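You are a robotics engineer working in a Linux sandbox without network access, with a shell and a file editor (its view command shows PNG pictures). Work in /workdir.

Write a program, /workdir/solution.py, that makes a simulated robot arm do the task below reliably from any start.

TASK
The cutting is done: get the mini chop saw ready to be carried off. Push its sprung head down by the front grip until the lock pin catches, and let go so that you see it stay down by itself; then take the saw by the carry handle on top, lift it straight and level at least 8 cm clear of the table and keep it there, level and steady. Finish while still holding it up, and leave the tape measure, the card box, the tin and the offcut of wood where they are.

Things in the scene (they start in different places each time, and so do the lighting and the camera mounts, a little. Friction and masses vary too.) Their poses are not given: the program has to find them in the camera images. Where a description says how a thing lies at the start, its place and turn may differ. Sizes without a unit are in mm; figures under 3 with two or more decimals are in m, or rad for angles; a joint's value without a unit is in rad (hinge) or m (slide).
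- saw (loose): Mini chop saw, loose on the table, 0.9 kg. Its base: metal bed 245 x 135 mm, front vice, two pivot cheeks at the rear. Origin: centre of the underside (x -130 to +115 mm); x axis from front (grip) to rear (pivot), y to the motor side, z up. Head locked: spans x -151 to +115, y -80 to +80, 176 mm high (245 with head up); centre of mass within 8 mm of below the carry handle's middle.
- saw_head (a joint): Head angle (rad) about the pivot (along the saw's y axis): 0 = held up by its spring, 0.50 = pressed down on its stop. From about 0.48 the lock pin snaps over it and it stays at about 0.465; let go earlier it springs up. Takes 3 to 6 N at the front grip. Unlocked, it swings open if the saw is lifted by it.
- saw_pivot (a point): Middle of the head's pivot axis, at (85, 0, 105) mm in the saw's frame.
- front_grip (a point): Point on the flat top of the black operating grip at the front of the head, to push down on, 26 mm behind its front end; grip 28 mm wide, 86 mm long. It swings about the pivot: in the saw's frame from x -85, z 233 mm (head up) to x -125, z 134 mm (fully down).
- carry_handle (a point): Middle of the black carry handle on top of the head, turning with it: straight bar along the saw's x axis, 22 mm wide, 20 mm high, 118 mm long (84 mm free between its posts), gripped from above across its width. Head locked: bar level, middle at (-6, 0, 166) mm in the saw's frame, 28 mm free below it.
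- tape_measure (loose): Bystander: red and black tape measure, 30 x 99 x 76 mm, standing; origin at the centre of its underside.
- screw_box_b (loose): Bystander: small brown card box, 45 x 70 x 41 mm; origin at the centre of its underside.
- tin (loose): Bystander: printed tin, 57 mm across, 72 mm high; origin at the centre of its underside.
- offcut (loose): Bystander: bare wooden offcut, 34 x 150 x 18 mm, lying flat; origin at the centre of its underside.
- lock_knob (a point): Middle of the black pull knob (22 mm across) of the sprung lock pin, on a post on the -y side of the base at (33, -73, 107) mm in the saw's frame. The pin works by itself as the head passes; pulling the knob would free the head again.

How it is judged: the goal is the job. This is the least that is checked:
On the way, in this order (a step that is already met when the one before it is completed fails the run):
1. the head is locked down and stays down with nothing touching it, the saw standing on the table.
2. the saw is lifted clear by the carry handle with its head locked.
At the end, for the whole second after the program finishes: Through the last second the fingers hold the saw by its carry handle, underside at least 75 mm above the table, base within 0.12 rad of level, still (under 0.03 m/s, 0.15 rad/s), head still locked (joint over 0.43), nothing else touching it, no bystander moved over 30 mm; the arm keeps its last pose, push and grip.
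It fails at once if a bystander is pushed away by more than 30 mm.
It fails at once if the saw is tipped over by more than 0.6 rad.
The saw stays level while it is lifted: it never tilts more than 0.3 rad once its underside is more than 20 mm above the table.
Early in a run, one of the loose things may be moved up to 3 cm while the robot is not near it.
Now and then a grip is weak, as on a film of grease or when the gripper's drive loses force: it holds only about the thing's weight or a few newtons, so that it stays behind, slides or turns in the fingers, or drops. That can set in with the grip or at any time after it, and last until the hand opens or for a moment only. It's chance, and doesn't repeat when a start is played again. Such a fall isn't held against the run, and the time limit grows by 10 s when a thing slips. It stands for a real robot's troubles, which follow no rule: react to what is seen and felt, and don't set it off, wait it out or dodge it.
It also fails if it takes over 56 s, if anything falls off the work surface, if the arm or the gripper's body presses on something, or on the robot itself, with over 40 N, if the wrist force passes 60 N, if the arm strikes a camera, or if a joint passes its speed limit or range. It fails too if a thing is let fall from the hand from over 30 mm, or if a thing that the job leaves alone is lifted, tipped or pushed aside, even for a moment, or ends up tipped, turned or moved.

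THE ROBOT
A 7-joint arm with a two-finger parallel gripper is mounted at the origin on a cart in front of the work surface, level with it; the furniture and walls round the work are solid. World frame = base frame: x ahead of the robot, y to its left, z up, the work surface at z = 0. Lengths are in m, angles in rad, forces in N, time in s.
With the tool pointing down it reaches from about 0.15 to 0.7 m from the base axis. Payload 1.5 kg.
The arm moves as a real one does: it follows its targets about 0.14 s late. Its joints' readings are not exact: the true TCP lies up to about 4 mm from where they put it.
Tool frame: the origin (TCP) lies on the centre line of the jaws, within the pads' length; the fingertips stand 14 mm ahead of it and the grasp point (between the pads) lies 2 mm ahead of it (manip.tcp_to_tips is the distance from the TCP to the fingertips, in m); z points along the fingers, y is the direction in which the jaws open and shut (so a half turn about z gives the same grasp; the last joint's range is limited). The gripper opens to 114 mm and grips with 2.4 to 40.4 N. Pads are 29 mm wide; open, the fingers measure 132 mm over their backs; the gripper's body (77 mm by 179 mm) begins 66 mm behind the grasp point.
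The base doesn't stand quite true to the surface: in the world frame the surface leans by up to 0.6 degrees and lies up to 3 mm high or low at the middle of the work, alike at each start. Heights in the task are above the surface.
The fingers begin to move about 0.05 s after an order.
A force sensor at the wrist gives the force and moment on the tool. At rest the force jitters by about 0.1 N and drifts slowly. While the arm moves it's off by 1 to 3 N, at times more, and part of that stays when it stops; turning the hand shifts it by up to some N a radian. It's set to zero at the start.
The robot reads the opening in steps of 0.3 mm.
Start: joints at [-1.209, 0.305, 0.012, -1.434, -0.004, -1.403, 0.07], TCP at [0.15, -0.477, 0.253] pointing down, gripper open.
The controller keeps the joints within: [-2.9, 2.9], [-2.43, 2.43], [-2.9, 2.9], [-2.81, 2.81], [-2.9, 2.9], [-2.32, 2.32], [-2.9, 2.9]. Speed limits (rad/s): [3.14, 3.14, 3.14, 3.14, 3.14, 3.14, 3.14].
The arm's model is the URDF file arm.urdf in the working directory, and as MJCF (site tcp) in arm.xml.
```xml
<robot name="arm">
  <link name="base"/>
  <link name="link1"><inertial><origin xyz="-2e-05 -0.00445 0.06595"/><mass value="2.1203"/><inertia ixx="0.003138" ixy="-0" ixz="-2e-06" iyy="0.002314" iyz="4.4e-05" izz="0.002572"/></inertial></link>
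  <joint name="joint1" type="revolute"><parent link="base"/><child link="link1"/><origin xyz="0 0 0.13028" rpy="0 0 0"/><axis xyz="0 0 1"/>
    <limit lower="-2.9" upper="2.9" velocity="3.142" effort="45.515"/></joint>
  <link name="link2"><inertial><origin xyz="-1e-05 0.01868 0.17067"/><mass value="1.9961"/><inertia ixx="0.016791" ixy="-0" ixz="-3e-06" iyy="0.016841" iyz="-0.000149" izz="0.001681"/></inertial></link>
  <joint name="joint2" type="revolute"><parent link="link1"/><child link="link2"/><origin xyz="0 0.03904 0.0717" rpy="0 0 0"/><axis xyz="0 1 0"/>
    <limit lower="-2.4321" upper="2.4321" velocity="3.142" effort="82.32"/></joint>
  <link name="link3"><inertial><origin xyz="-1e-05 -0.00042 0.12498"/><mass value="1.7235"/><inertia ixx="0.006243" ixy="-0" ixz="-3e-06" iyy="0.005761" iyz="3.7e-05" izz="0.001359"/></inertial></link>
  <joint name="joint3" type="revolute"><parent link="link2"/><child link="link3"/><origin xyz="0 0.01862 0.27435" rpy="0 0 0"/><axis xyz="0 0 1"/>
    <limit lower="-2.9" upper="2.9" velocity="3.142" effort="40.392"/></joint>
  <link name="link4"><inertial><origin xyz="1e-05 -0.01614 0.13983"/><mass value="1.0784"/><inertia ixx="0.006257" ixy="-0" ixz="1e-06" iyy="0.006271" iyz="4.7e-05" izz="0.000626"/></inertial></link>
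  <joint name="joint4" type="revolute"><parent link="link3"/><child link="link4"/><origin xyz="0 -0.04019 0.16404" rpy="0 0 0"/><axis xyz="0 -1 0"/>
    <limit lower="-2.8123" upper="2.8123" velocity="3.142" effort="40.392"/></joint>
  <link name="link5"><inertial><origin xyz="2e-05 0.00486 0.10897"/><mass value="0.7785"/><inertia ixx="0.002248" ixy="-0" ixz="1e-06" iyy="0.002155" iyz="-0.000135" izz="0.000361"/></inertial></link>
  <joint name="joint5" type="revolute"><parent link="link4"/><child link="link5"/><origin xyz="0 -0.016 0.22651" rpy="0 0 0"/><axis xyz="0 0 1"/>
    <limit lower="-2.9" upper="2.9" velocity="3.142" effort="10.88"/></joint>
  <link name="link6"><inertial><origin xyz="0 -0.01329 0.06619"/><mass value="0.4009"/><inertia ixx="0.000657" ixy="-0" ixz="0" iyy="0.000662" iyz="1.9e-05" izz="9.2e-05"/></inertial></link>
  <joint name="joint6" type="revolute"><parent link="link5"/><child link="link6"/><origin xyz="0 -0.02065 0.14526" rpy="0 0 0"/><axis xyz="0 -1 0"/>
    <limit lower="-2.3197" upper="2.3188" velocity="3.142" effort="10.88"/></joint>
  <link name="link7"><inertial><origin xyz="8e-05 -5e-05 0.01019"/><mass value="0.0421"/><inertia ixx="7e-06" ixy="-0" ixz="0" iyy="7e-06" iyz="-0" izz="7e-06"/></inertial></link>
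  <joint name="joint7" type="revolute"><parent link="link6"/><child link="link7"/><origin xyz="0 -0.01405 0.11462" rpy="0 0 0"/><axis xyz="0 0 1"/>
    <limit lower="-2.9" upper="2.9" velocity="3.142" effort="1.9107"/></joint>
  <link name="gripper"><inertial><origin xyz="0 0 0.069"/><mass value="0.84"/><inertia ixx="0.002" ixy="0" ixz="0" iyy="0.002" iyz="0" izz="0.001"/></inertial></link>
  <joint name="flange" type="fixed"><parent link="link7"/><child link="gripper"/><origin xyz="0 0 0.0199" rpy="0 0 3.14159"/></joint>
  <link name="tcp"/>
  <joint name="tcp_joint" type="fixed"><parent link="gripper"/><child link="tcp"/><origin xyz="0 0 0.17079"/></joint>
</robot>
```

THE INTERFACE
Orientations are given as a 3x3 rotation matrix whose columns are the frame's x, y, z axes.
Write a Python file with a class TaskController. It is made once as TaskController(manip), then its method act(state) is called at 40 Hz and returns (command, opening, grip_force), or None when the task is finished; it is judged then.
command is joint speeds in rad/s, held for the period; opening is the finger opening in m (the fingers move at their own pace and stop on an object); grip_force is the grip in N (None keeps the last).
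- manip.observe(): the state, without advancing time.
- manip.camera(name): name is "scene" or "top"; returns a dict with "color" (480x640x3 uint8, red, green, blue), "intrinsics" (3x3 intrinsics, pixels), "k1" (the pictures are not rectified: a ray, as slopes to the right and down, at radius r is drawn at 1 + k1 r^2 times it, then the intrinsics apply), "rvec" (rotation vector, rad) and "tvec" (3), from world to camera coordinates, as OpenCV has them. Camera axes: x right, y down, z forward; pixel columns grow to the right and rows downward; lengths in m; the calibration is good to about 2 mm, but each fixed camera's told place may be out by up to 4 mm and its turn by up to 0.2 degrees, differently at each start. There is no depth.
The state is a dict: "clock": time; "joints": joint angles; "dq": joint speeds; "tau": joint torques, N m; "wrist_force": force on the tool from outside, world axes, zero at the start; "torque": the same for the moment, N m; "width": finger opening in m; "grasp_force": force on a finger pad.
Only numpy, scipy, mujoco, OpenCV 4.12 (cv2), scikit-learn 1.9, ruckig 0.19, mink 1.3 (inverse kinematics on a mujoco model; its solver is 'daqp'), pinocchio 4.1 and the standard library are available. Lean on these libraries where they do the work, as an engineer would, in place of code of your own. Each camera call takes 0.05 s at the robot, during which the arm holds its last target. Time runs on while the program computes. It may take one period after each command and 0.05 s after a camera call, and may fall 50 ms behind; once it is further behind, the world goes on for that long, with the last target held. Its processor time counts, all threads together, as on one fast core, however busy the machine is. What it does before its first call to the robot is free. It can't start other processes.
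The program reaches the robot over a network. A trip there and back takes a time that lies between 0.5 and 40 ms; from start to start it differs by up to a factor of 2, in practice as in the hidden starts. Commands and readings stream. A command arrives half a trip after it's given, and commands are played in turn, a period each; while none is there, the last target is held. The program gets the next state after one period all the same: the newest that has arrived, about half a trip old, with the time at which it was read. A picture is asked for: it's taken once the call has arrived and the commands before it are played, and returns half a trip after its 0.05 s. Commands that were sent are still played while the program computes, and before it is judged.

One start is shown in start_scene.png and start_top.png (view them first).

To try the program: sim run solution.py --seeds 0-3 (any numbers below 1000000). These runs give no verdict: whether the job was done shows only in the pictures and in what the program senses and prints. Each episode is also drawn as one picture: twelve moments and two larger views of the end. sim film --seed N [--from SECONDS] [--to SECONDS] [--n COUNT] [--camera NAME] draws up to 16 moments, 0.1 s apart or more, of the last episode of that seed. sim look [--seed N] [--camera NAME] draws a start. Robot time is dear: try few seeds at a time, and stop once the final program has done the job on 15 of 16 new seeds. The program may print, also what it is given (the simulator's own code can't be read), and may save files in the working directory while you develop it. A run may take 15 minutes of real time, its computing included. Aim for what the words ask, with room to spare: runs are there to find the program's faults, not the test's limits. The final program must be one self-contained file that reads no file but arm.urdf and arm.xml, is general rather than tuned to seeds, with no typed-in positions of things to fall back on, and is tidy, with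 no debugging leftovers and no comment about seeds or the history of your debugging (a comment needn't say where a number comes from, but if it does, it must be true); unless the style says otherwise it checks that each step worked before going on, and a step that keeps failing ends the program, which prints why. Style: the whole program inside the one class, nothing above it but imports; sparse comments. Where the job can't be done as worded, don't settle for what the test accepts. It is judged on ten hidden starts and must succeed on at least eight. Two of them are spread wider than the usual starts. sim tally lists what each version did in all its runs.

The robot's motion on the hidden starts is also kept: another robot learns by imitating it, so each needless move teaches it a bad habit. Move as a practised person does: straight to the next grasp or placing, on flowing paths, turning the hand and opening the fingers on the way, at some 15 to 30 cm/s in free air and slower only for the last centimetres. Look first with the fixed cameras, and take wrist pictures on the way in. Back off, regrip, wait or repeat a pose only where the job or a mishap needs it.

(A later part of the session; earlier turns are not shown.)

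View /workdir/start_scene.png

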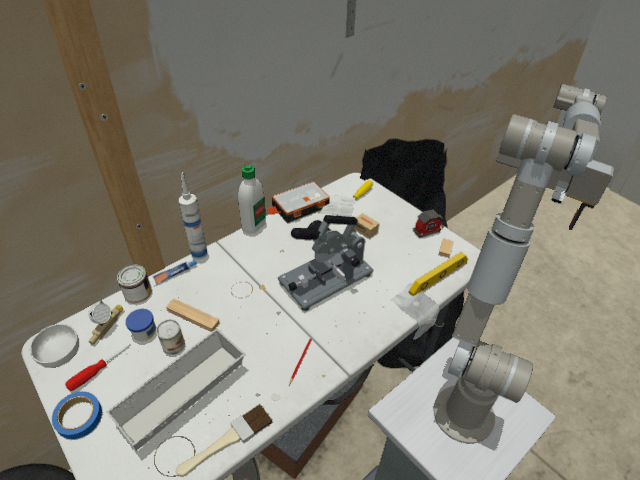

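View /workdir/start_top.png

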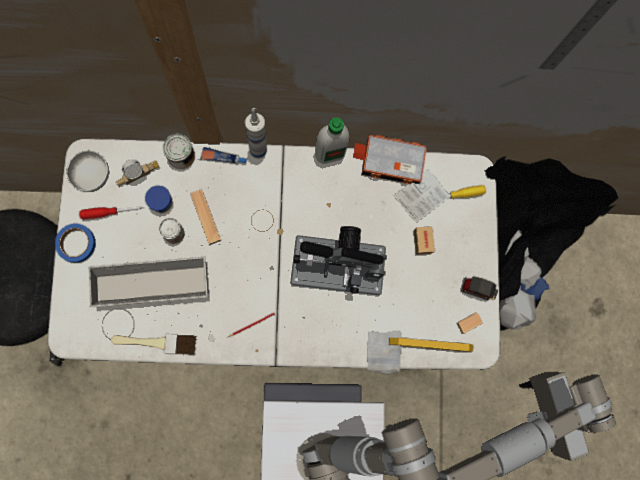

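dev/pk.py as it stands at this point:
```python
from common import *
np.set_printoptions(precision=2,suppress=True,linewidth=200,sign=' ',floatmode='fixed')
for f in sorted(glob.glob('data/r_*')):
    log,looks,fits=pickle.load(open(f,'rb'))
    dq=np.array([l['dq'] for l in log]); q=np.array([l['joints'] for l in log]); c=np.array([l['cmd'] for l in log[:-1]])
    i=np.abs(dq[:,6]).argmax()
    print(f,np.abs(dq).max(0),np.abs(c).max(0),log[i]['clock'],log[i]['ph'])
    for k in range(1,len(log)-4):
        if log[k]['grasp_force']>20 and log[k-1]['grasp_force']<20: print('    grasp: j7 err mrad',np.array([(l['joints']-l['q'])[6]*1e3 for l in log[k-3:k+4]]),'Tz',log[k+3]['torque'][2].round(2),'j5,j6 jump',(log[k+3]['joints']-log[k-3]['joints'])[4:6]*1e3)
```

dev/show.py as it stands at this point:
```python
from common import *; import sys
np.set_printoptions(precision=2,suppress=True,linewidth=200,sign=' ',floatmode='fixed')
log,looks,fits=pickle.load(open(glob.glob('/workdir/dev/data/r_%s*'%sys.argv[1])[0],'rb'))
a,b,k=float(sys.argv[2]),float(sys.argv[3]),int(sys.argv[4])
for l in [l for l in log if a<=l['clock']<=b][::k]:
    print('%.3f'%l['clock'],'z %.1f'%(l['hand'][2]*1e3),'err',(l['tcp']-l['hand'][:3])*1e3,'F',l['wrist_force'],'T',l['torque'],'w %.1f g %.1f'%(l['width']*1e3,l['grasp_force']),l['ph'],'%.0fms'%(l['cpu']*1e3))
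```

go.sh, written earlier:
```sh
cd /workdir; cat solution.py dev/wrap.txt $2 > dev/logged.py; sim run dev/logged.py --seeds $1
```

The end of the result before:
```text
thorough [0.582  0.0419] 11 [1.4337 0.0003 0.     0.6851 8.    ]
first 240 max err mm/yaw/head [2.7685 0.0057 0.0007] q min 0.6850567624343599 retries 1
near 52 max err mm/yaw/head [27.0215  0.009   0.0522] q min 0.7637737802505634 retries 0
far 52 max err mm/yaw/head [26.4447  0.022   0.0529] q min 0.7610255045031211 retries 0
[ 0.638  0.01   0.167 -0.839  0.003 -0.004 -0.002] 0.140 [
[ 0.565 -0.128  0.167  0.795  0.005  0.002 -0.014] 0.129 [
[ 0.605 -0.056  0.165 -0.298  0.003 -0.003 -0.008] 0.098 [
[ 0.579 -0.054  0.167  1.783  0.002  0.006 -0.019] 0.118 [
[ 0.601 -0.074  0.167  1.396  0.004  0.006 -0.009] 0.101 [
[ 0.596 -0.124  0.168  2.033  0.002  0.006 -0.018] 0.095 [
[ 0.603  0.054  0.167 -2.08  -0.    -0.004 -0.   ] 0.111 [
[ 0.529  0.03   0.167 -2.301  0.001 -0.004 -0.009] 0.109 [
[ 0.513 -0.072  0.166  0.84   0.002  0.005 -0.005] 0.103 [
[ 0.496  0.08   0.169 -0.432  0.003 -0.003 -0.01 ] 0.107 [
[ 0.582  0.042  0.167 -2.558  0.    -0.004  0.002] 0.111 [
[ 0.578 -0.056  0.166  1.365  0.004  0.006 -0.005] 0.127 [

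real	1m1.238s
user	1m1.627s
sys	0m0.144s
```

```bash
cd /workdir; mkdir -p dev/old; mv dev/data/r_* dev/old; inj(){ sed "s/CONFIG/$2/" dev/inj.tmpl > dev/inj.txt; bash dev/go.sh $1 dev/inj.txt | grep -v 'drawn\|1 run'; }
inj 7 "(0,.018),1.0,2.4,.1,True"; inj 8 "(.03,0),1.2,5,99,False"; inj 9 "(-.03,0),0.5,3.5,99,True"; cd dev; python pk.py
```

```text
seed 7: ran (17.97 s, 0.08 s of it while the program computed)
  peaks (forces smoothed over 0.04 s; joint_speed as a share of its limit): {'wrist_N': 17.79, 'joint_speed': 0.19}
  printed:
    t=0.00 [ 0.5286  0.0292  0.1673 -2.3029  0.0018 -0.0037 -0.0009] q=0.84
    t=0.00 [ 0.5282  0.0297  0.1672 -2.308   0.0014 -0.0035 -0.0009] q=0.83
    t=0.00 [ 0.5292  0.0312  0.1659  0.8344 -0.0035  0.0004  0.0003] q=0.47
    t=4.21 [ 0.5145  0.0218  0.1672 -2.2984  0.0017 -0.004  -0.0062] q=0.79
    t=6.96 [ 0.5152  0.0217  0.1672 -2.3045  0.0019 -0.0043  0.4623] q=0.77
    t=10.64 [ 0.5138  0.0238  0.2548 -2.298  -0.0208 -0.0104  0.4729] q=0.74
    t=11.04 [ 0.5137  0.0238  0.2549 -2.2991 -0.0204 -0.0103  0.4733] q=0.75
    Letting go: the saw has slid down the fingers.
    t=12.82 [ 0.512   0.0226  0.1673 -2.3051  0.0021 -0.0043  0.4629] q=0.75
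    t=15.89 [ 0.51    0.0249  0.2788 -2.3014 -0.0065 -0.0048  0.4698] q=0.74
    t=16.54 [ 0.5106  0.0245  0.2796 -2.3007 -0.0066 -0.0044  0.4733] q=0.75
    Done: the saw is held up, locked and level.
    /workdir/dev/data/r_528_-230.pkl
seed 8: ran (16.91 s, 0.1 s of it while the program computed)
  peaks (forces smoothed over 0.04 s; joint_speed as a share of its limit): {'wrist_N': 20.77, 'joint_speed': 0.19}
  printed:
    t=0.00 [ 0.4967  0.0796  0.169  -0.4322  0.0034 -0.0019 -0.0009] q=0.88
    t=0.00 [ 0.4967  0.0795  0.1689 -0.4318  0.0032 -0.0019 -0.0008] q=0.88
    t=0.00 [ 0.4825  0.0856  0.1672 -0.429   0.0013 -0.0014 -0.0004] q=0.47
    t=3.95 [ 0.512   0.0823  0.1691 -0.4403  0.0035 -0.0024 -0.0089] q=0.89
    t=6.72 [ 0.5119  0.0822  0.1691 -0.4342  0.0036 -0.0028  0.466 ] q=0.88
    Letting go: the grip is weak.
    t=12.03 [ 0.5113  0.0837  0.1691 -0.4298  0.0039 -0.0032  0.4646] q=0.88
    t=14.83 [ 0.5115  0.085   0.2803 -0.4294 -0.0038  0.0014  0.469 ] q=0.83
    t=15.48 [ 0.5118  0.0842  0.2801 -0.4292  0.0002  0.0004  0.4681] q=0.84
    Done: the saw is held up, locked and level.
    /workdir/dev/data/r_496_-43.pkl
seed 9: ran (14.69 s, 0.08 s of it while the program computed)
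  peaks (forces smoothed over 0.04 s; joint_speed as a share of its limit): {'wrist_N': 17.1, 'joint_speed': 0.17}
  printed:
    t=0.00 [ 0.5127 -0.0722  0.1664  0.8409  0.0021  0.004  -0.0005] q=0.88
    t=0.00 [ 0.5096 -0.0746  0.1664 -2.302   0.0002 -0.0015 -0.    ] q=0.51
    t=0.00 [ 0.4852 -0.0525  0.1661  1.1947 -0.0004  0.0026 -0.0002] q=0.27
    t=3.36 [ 0.5317 -0.0645  0.1665  0.842   0.0021  0.0042 -0.0018] q=0.84
    t=6.11 [ 0.5309 -0.0653  0.1665  0.8451  0.0012  0.0048  0.4742] q=0.87
    Letting go: the handle is not between the fingers.
    t=9.56 [ 0.531  -0.065   0.1666  0.8548  0.0002  0.0054  0.48  ] q=0.86
    t=12.87 [ 0.5332 -0.0667  0.2785  0.8533 -0.0164 -0.0002  0.4858] q=0.80
    t=13.27 [ 0.5337 -0.0666  0.2784  0.8516 -0.0168 -0.0007  0.485 ] q=0.81
    Done: the saw is held up, locked and level.
    /workdir/dev/data/r_512_84.pkl
data/r_496_-43.pkl [ 0.57  0.31  0.06  0.37  0.18  0.59  0.31] [ 0.56  0.34  0.03  0.39  0.01  0.43  0.30] 4.925 lock_head/press/press/follow
    grasp: j7 err mrad [ 0.14  0.13 -0.06  0.31  0.57  0.34  0.20] Tz 0.0 j5,j6 jump [ 0.14  0.30]
    grasp: j7 err mrad [ 0.13 -0.21  0.42  2.02  2.55  3.57  4.23] Tz -0.02 j5,j6 jump [-3.31  9.02]
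    grasp: j7 err mrad [ 0.23  1.61  2.65  1.89  1.38  1.74  2.23] Tz -0.05 j5,j6 jump [-0.37 -1.12]
data/r_512_84.pkl [ 0.43  0.24  0.10  0.32  0.11  0.52  0.44] [ 0.43  0.24  0.03  0.32  0.01  0.41  0.44] 3.0083 lock_head/follow
    grasp: j7 err mrad [ 0.49  2.37  3.90  4.90  4.76  4.25  3.80] Tz -0.01 j5,j6 jump [-0.04 -1.35]
    grasp: j7 err mrad [ 0.30  0.42  4.00  4.61  4.00  3.33  3.09] Tz -0.12 j5,j6 jump [ 1.71 -1.20]
data/r_528_-230.pkl [ 0.47  0.34  0.09  0.58  0.31  0.46  0.60] [ 0.47  0.35  0.03  0.60  0.01  0.46  0.33] 6.5583 lock_head/follow
    grasp: j7 err mrad [ 4.25  5.64  2.96  1.71  2.48  3.40  3.53] Tz 0.02 j5,j6 jump [-0.15  2.35]
    grasp: j7 err mrad [ 1.11  0.38  0.44  0.68  0.96  0.69  0.62] Tz 0.02 j5,j6 jump [-1.04  0.82]
```

```bash
cd /workdir/dev; python show.py 496 7.7 12.6 3 | cut -c1-150; python show.py 528 11 13.2 3| cut -c1-150
```

View /workdir/pics/film_21_8.png

```text
7.708 z 169.2 err [ 2.16  0.20  9.66] F [ 0.28  1.12 -0.81] T [ 0.04  0.00 -0.01] w 61.9 g 0.0 grasp_handle/follow 0ms
7.783 z 169.1 err [ 0.99  0.57  4.33] F [ 1.28  1.02 -0.29] T [ 0.04  0.00 -0.01] w 61.9 g 0.0 grasp_handle/wait 0ms
7.858 z 169.1 err [ 0.80  0.80  1.80] F [ 0.80  0.45 -0.40] T [ 0.04 -0.00 -0.02] w 61.3 g 0.0 grasp_handle/wait 0ms
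7.933 z 169.1 err [ 0.86  0.83  0.86] F [ 1.14 -0.17 -0.27] T [ 0.02 -0.01 -0.03] w 55.0 g 0.0 grasp_handle/wait 0ms
8.008 z 169.1 err [ 0.85  0.81  0.48] F [ 1.15  0.09 -0.06] T [ 0.04 -0.02 -0.01] w 47.0 g 0.0 grasp_handle/wait 0ms
8.083 z 169.1 err [ 0.79  0.80  0.25] F [ 1.19 -0.36 -0.03] T [ 0.04 -0.01 -0.01] w 38.6 g 0.0 grasp_handle 0ms
8.158 z 169.1 err [ 0.77  0.61  0.09] F [ 1.22 -0.22 -0.45] T [ 0.02 -0.01 -0.01] w 32.3 g 0.0 grasp_handle 0ms
8.233 z 169.1 err [ 0.76  0.40 -0.02] F [ 1.03  0.13  0.10] T [ 0.02 -0.01 -0.00] w 29.2 g 0.0 grasp_handle 0ms
8.308 z 169.1 err [ 0.74  0.23 -0.12] F [ 1.04 -0.04 -0.40] T [ 0.02 -0.02 -0.02] w 26.4 g 0.0 grasp_handle 0ms
8.383 z 169.1 err [ 0.75  0.09 -0.18] F [ 1.09  0.04 -0.45] T [ 0.02 -0.02 -0.02] w 23.6 g 0.0 grasp_handle 0ms
8.458 z 169.1 err [ 0.80  0.19 -0.22] F [ 1.17  0.33 -0.31] T [ 0.03 -0.01 -0.02] w 21.8 g 40.0 grasp_handle 0ms
8.533 z 169.1 err [ 0.81  0.18 -0.21] F [ 0.74  0.37 -0.18] T [ 0.05  0.01  0.00] w 21.8 g 40.0 lift/follow 0ms
8.608 z 169.3 err [ 0.80  0.18 -0.48] F [ 0.96  0.36 -0.16] T [ 0.05 -0.00 -0.01] w 21.8 g 40.0 lift/follow 0ms
8.683 z 170.4 err [ 0.80  0.18 -1.59] F [ 0.95  0.35 -0.00] T [ 0.05 -0.00 -0.01] w 21.8 g 40.0 lift/follow 0ms
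8.758 z 172.7 err [ 0.81  0.18 -3.80] F [ 1.12  0.58 -0.34] T [ 0.05 -0.00 -0.01] w 21.8 g 40.0 lift/follow 0ms
8.833 z 176.0 err [ 0.80  0.17 -7.12] F [ 0.91  0.71 -0.09] T [ 0.06 -0.01 -0.02] w 21.8 g 40.0 lift/follow 0ms
8.908 z 180.4 err [  0.81   0.12 -11.34] F [ 4.32  0.26 -5.96] T [ 0.08 -0.52 -0.01] w 21.8 g 40.0 lift/follow 0ms
8.983 z 185.9 err [ -2.03  -0.57 -16.01] F [ 1.39  0.16 -7.96] T [ 0.13 -0.22 -0.06] w 21.8 g 40.0 lift/follow 1ms
9.058 z 192.6 err [ -4.21  -1.29 -19.90] F [ 0.99  0.18 -9.79] T [-0.00 -0.01 -0.02] w 21.8 g 40.0 lift/follow 1ms
9.133 z 200.4 err [ -4.74  -1.74 -21.58] F [ 0.20 -1.53 -9.36] T [-0.06  0.28 -0.02] w 21.8 g 40.0 lift/follow 0ms
9.208 z 209.2 err [ -1.80  -1.41 -22.16] F [  0.16   0.48 -10.53] T [ 0.06 -0.00 -0.01] w 21.8 g 40.0 lift/follow 0ms
9.283 z 219.0 err [  1.79  -0.92 -22.26] F [ 2.13  1.74 -8.72] T [ 0.06 -0.39 -0.03] w 21.8 g 40.0 lift/follow 0ms
9.358 z 229.1 err [  1.70  -1.05 -22.03] F [ 1.72  1.09 -7.78] T [ 0.04 -0.12 -0.01] w 21.8 g 40.0 lift/follow 1ms
9.433 z 238.9 err [ -0.44  -1.42 -22.09] F [  0.71   0.20 -10.45] T [ 0.02  0.00 -0.01] w 21.8 g 40.0 lift/follow 1ms
9.508 z 247.8 err [ -1.53  -1.63 -21.24] F [-0.94  1.30 -8.77] T [-0.02  0.19 -0.02] w 21.8 g 40.0 lift/follow 0ms
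9.583 z 255.6 err [ -0.45  -1.38 -19.28] F [ 0.81  0.27 -7.53] T [ 0.01 -0.01 -0.01] w 21.8 g 40.0 lift/follow 0ms
9.658 z 262.2 err [  0.96  -1.04 -16.85] F [ 0.55 -0.46 -8.27] T [ 0.01 -0.02 -0.02] w 21.8 g 40.0 lift/follow 0ms
9.733 z 267.7 err [  1.49  -0.83 -14.29] F [ 1.23  0.24 -8.10] T [ 0.09 -0.14 -0.01] w 22.1 g 5.0 lift/follow 0ms
9.808 z 267.4 err [ 0.87 -0.75 -7.04] F [ 1.50 -0.24 -7.80] T [ 0.03  0.01 -0.01] w 22.1 g 5.0 set_down/follow 0ms
9.883 z 265.1 err [-0.04 -0.76 -0.14] F [ 1.37  0.04 -7.71] T [ 0.02 -0.00 -0.02] w 22.1 g 5.0 set_down/follow 0ms
9.958 z 259.4 err [-0.61 -0.56  6.44] F [ 1.01  0.18 -8.55] T [-0.01  0.07 -0.02] w 22.1 g 5.0 set_down/follow 0ms
10.033 z 250.5 err [ 0.73 -0.03 15.10] F [ 0.41 -0.07 -8.01] T [-0.01  0.14 -0.02] w 22.1 g 5.0 set_down/follow 0ms
10.108 z 239.6 err [  3.07   0.61  22.21] F [ 0.39  0.62 -8.11] T [ 0.05 -0.01 -0.01] w 22.1 g 5.0 set_down/follow 0ms
10.183 z 228.3 err [  3.87   1.06  26.25] F [ 1.03  0.05 -7.62] T [ 0.09 -0.18 -0.00] w 22.1 g 5.0 set_down/follow 1ms
10.258 z 217.4 err [  2.87   1.26  27.20] F [ 2.39  0.37 -8.49] T [-0.03  0.01 -0.03] w 22.1 g 5.0 set_down/follow 0ms
10.333 z 208.5 err [  1.09   1.13  25.15] F [ 1.51  0.44 -9.52] T [ 0.04  0.01 -0.01] w 22.1 g 5.0 set_down/follow 0ms
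10.408 z 202.9 err [  0.39   1.03  20.19] F [ 0.91  1.10 -9.42] T [-0.05  0.09 -0.01] w 22.1 g 5.0 set_down/follow 0ms
10.483 z 199.8 err [  0.56   1.17  14.41] F [  0.15   0.01 -10.55] T [ 0.08  0.04 -0.02] w 22.1 g 5.0 set_down/follow 0ms
10.558 z 197.6 err [  1.11   1.32  10.05] F [ 0.67  0.15 -9.46] T [-0.00 -0.03 -0.00] w 22.1 g 5.0 set_down/follow 0ms
10.633 z 195.3 err [ 1.31  1.44  7.69] F [ 1.06  0.50 -8.64] T [ 0.05 -0.02 -0.01] w 22.1 g 5.0 set_down/follow 0ms
10.708 z 193.1 err [ 1.19  1.37  6.51] F [ 0.90 -0.04 -8.80] T [ 0.02 -0.00 -0.02] w 22.1 g 5.0 set_down/follow 0ms
10.783 z 190.8 err [ 0.92  1.30  5.80] F [ 1.54  0.13 -9.19] T [ 0.00 -0.01 -0.02] w 22.1 g 5.0 set_down/follow 0ms
10.858 z 188.5 err [ 0.63  1.27  5.31] F [ 0.53  0.01 -9.06] T [ 0.01  0.00 -0.01] w 22.1 g 5.0 set_down/follow 0ms
10.933 z 186.3 err [ 0.44  1.17  4.99] F [-0.09  0.38 -9.02] T [ 0.02  0.00  0.00] w 22.1 g 5.0 set_down/follow 0ms
11.008 z 184.0 err [ 0.44  1.03  4.76] F [ 0.99  0.65 -8.96] T [ 0.04  0.01 -0.02] w 22.1 g 5.0 set_down/follow 1ms
11.083 z 181.8 err [ 0.64  0.78  4.65] F [ 0.78 -0.51 -9.18] T [ 0.00 -0.02 -0.02] w 22.1 g 5.0 set_down/follow 0ms
11.158 z 179.5 err [ 0.73  0.61  4.57] F [ 1.00  0.57 -9.23] T [ 0.02 -0.02 -0.01] w 22.1 g 5.0 set_down/follow 0ms
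11.233 z 177.2 err [ 0.71  0.46  4.51] F [ 0.58  0.25 -8.56] T [ 0.02 -0.01 -0.00] w 22.1 g 5.0 set_down/follow 0ms
11.308 z 175.0 err [ 0.70  0.31  4.47] F [ 0.58  0.33 -8.26] T [ 0.02 -0.01 -0.01] w 22.1 g 5.0 set_down/follow 0ms
11.383 z 172.7 err [ 0.74  0.27  4.46] F [ 1.32 -0.68 -8.85] T [ 0.02 -0.01 -0.02] w 22.1 g 5.0 set_down/follow 1ms
11.458 z 170.5 err [ 0.75  0.23  4.43] F [ 1.09  0.08 -8.97] T [ 0.01 -0.01 -0.01] w 22.1 g 5.0 set_down/follow 0ms
11.533 z 169.2 err [ 0.74  0.20  3.48] F [ 1.35 -0.07 -8.95] T [ 0.01 -0.02 -0.02] w 22.1 g 5.0 set_down/follow 0ms
11.608 z 169.1 err [ 0.50  0.42  1.63] F [ 0.76  0.92 -7.01] T [ 0.12  0.09 -0.01] w 22.1 g 5.0 set_down/wait 0ms
11.683 z 169.1 err [ 0.52  1.22  1.27] F [-0.23  0.38 -1.92] T [-0.01  0.19 -0.01] w 22.7 g 0.5 set_down/wait 0ms
11.758 z 169.1 err [ 3.92  0.65  1.41] F [ 1.97  1.71 -1.12] T [ 0.16 -0.11 -0.00] w 28.9 g 0.0 set_down/wait 1ms
11.833 z 169.1 err [ 2.48 -0.94  1.70] F [ 0.63  0.26  0.33] T [ 0.06  0.00 -0.02] w 36.7 g 0.0 set_down/wait 0ms
11.908 z 169.1 err [ 2.26 -1.94  1.65] F [ 1.30 -1.06  0.43] T [-0.03 -0.02 -0.01] w 45.1 g 0.0 set_down/wait 0ms
11.983 z 169.1 err [ 2.55 -1.03  1.34] F [ 1.49  0.45 -0.41] T [ 0.03 -0.01 -0.02] w 53.5 g 0.0 set_down/wait 0ms
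12.158 z 169.1 err [ 1.90  0.20  0.93] F [ 0.08  0.23 -0.08] T [ 0.03 -0.01 -0.01] w 61.9 g 0.0 grasp_handle/follow 0ms
12.233 z 169.1 err [ 1.93 -0.37  0.49] F [ 1.10  0.15 -0.49] T [ 0.01 -0.01 -0.02] w 61.9 g 0.0 grasp_handle/follow 1ms
12.308 z 169.1 err [ 1.92 -0.84  0.20] F [ 1.24  0.21 -0.13] T [ 0.01 -0.02 -0.01] w 61.9 g 0.0 grasp_handle/follow 0ms
12.383 z 169.1 err [ 1.60 -0.59 -0.01] F [ 1.52 -0.39 -0.09] T [ 0.03 -0.01 -0.03] w 61.9 g 0.0 grasp_handle/wait 0ms
12.458 z 169.1 err [ 1.32 -0.11 -0.17] F [ 1.39  0.21 -0.13] T [ 0.03 -0.02 -0.02] w 59.4 g 0.0 grasp_handle/wait 0ms
12.533 z 169.1 err [ 1.07  0.14 -0.24] F [ 1.16 -0.14 -0.64] T [ 0.02 -0.02 -0.01] w 52.6 g 0.0 grasp_handle/wait 0ms
11.017 z 277.2 err [ 0.99 -0.15 -0.51] F [-0.83  0.41 -9.10] T [ 0.03  0.00  0.02] w 21.1 g 40.0 check_hold/wait 0ms
11.192 z 276.9 err [ 1.08 -0.18 -0.13] F [-1.05  0.47 -8.95] T [ 0.04  0.01  0.01] w 21.1 g 40.0 set_down/follow 0ms
11.267 z 274.5 err [ 1.13 -0.26  2.25] F [-0.97  0.00 -8.88] T [ 0.02 -0.01  0.02] w 21.1 g 40.0 set_down/follow 0ms
11.342 z 268.9 err [ 1.20 -0.22  7.90] F [-0.70  0.01 -8.66] T [ 0.03  0.02  0.01] w 21.1 g 40.0 set_down/follow 0ms
11.417 z 260.0 err [ 1.44 -0.24 16.13] F [-1.41  0.02 -7.32] T [ 0.06  0.04  0.01] w 21.1 g 40.0 set_down/follow 0ms
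11.492 z 249.0 err [ 2.19 -0.25 21.99] F [-0.78  0.45 -8.51] T [ 0.02  0.01  0.01] w 21.1 g 40.0 set_down/follow 0ms
11.567 z 237.8 err [ 2.66 -0.23 25.69] F [-1.55 -0.47 -9.19] T [ 0.03  0.00  0.01] w 21.1 g 40.0 set_down/follow 0ms
11.642 z 226.5 err [ 2.82 -0.16 27.65] F [-1.04  0.92 -7.38] T [ 0.06 -0.01  0.01] w 21.1 g 40.0 set_down/follow 0ms
11.717 z 215.6 err [ 2.61 -0.21 27.91] F [-1.66 -0.63 -8.06] T [ 0.03  0.02  0.01] w 21.1 g 40.0 set_down/follow 0ms
11.792 z 206.7 err [ 2.06 -0.25 25.76] F [ -1.65  -0.57 -10.30] T [ 0.03  0.01  0.02] w 21.1 g 40.0 set_down/follow 1ms
11.867 z 201.0 err [ 1.32 -0.28 20.84] F [-1.99  0.22 -9.56] T [ 0.03  0.01  0.02] w 21.1 g 40.0 set_down/follow 0ms
11.942 z 198.0 err [ 0.85 -0.32 14.96] F [-0.74  0.45 -9.14] T [ 0.03  0.13  0.02] w 21.1 g 40.0 set_down/follow 0ms
12.017 z 195.7 err [ 1.18 -0.36 10.36] F [-1.27  0.32 -9.70] T [ 0.02  0.00  0.02] w 21.1 g 40.0 set_down/follow 0ms
12.092 z 193.5 err [ 1.66 -0.36  7.93] F [-1.01  0.34 -8.80] T [ 0.05  0.01  0.01] w 21.1 g 40.0 set_down/follow 0ms
12.167 z 191.2 err [ 1.99 -0.35  6.67] F [-0.85  0.25 -9.01] T [ 0.03 -0.01  0.02] w 21.1 g 40.0 set_down/follow 0ms
12.242 z 188.9 err [ 2.07 -0.44  5.88] F [-0.44  0.72 -8.73] T [ 0.03  0.04  0.01] w 21.1 g 40.0 set_down/follow 0ms
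12.317 z 186.7 err [ 0.79 -0.82  6.44] F [-2.79  1.12 -1.24] T [ 0.27  0.22  0.00] w 21.1 g 40.0 set_down/follow 0ms
12.392 z 185.2 err [ 0.96 -0.49  7.46] F [-4.68  0.12  5.02] T [-0.05  0.59  0.01] w 21.1 g 40.0 set_down/wait 1ms
12.467 z 185.2 err [ 1.51  0.16  6.37] F [-5.56 -0.62  3.88] T [ 0.06  0.62  0.01] w 22.1 g 1.1 set_down/wait 0ms
12.542 z 185.2 err [ 5.32  0.82  3.27] F [ 0.79  0.59 -1.24] T [ 0.11 -0.15  0.02] w 28.3 g 0.0 set_down/wait 0ms
12.617 z 185.2 err [ 2.10 -0.47  1.76] F [-0.54 -0.11 -1.09] T [ 0.04  0.02  0.01] w 36.1 g 0.0 set_down/wait 0ms
12.692 z 185.2 err [ 2.02 -1.14  0.77] F [-1.12  0.51 -0.21] T [ 0.03  0.00  0.01] w 44.5 g 0.0 set_down/wait 0ms
12.767 z 185.2 err [ 2.44 -1.65  0.34] F [-0.88  0.51 -0.49] T [ 0.04  0.01  0.02] w 52.9 g 0.0 set_down/wait 0ms
12.942 z 185.2 err [ 1.84 -2.53 -0.16] F [-1.18  0.25 -0.24] T [ 0.05  0.02  0.01] w 61.9 g 0.0 grasp_handle/follow 1ms
13.017 z 184.9 err [ 3.03 -3.07  0.05] F [-0.61  0.19 -0.26] T [ 0.05  0.01  0.02] w 61.9 g 0.0 grasp_handle/follow 0ms
13.092 z 180.9 err [ 3.95 -3.47  3.56] F [-1.24  0.25  0.50] T [ 0.05  0.01  0.02] w 61.9 g 0.0 grasp_handle/follow 0ms
13.167 z 175.1 err [ 3.11 -3.44  7.28] F [-1.17  0.08  0.33] T [ 0.02  0.01  0.00] w 61.9 g 0.0 grasp_handle/follow 0ms
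```

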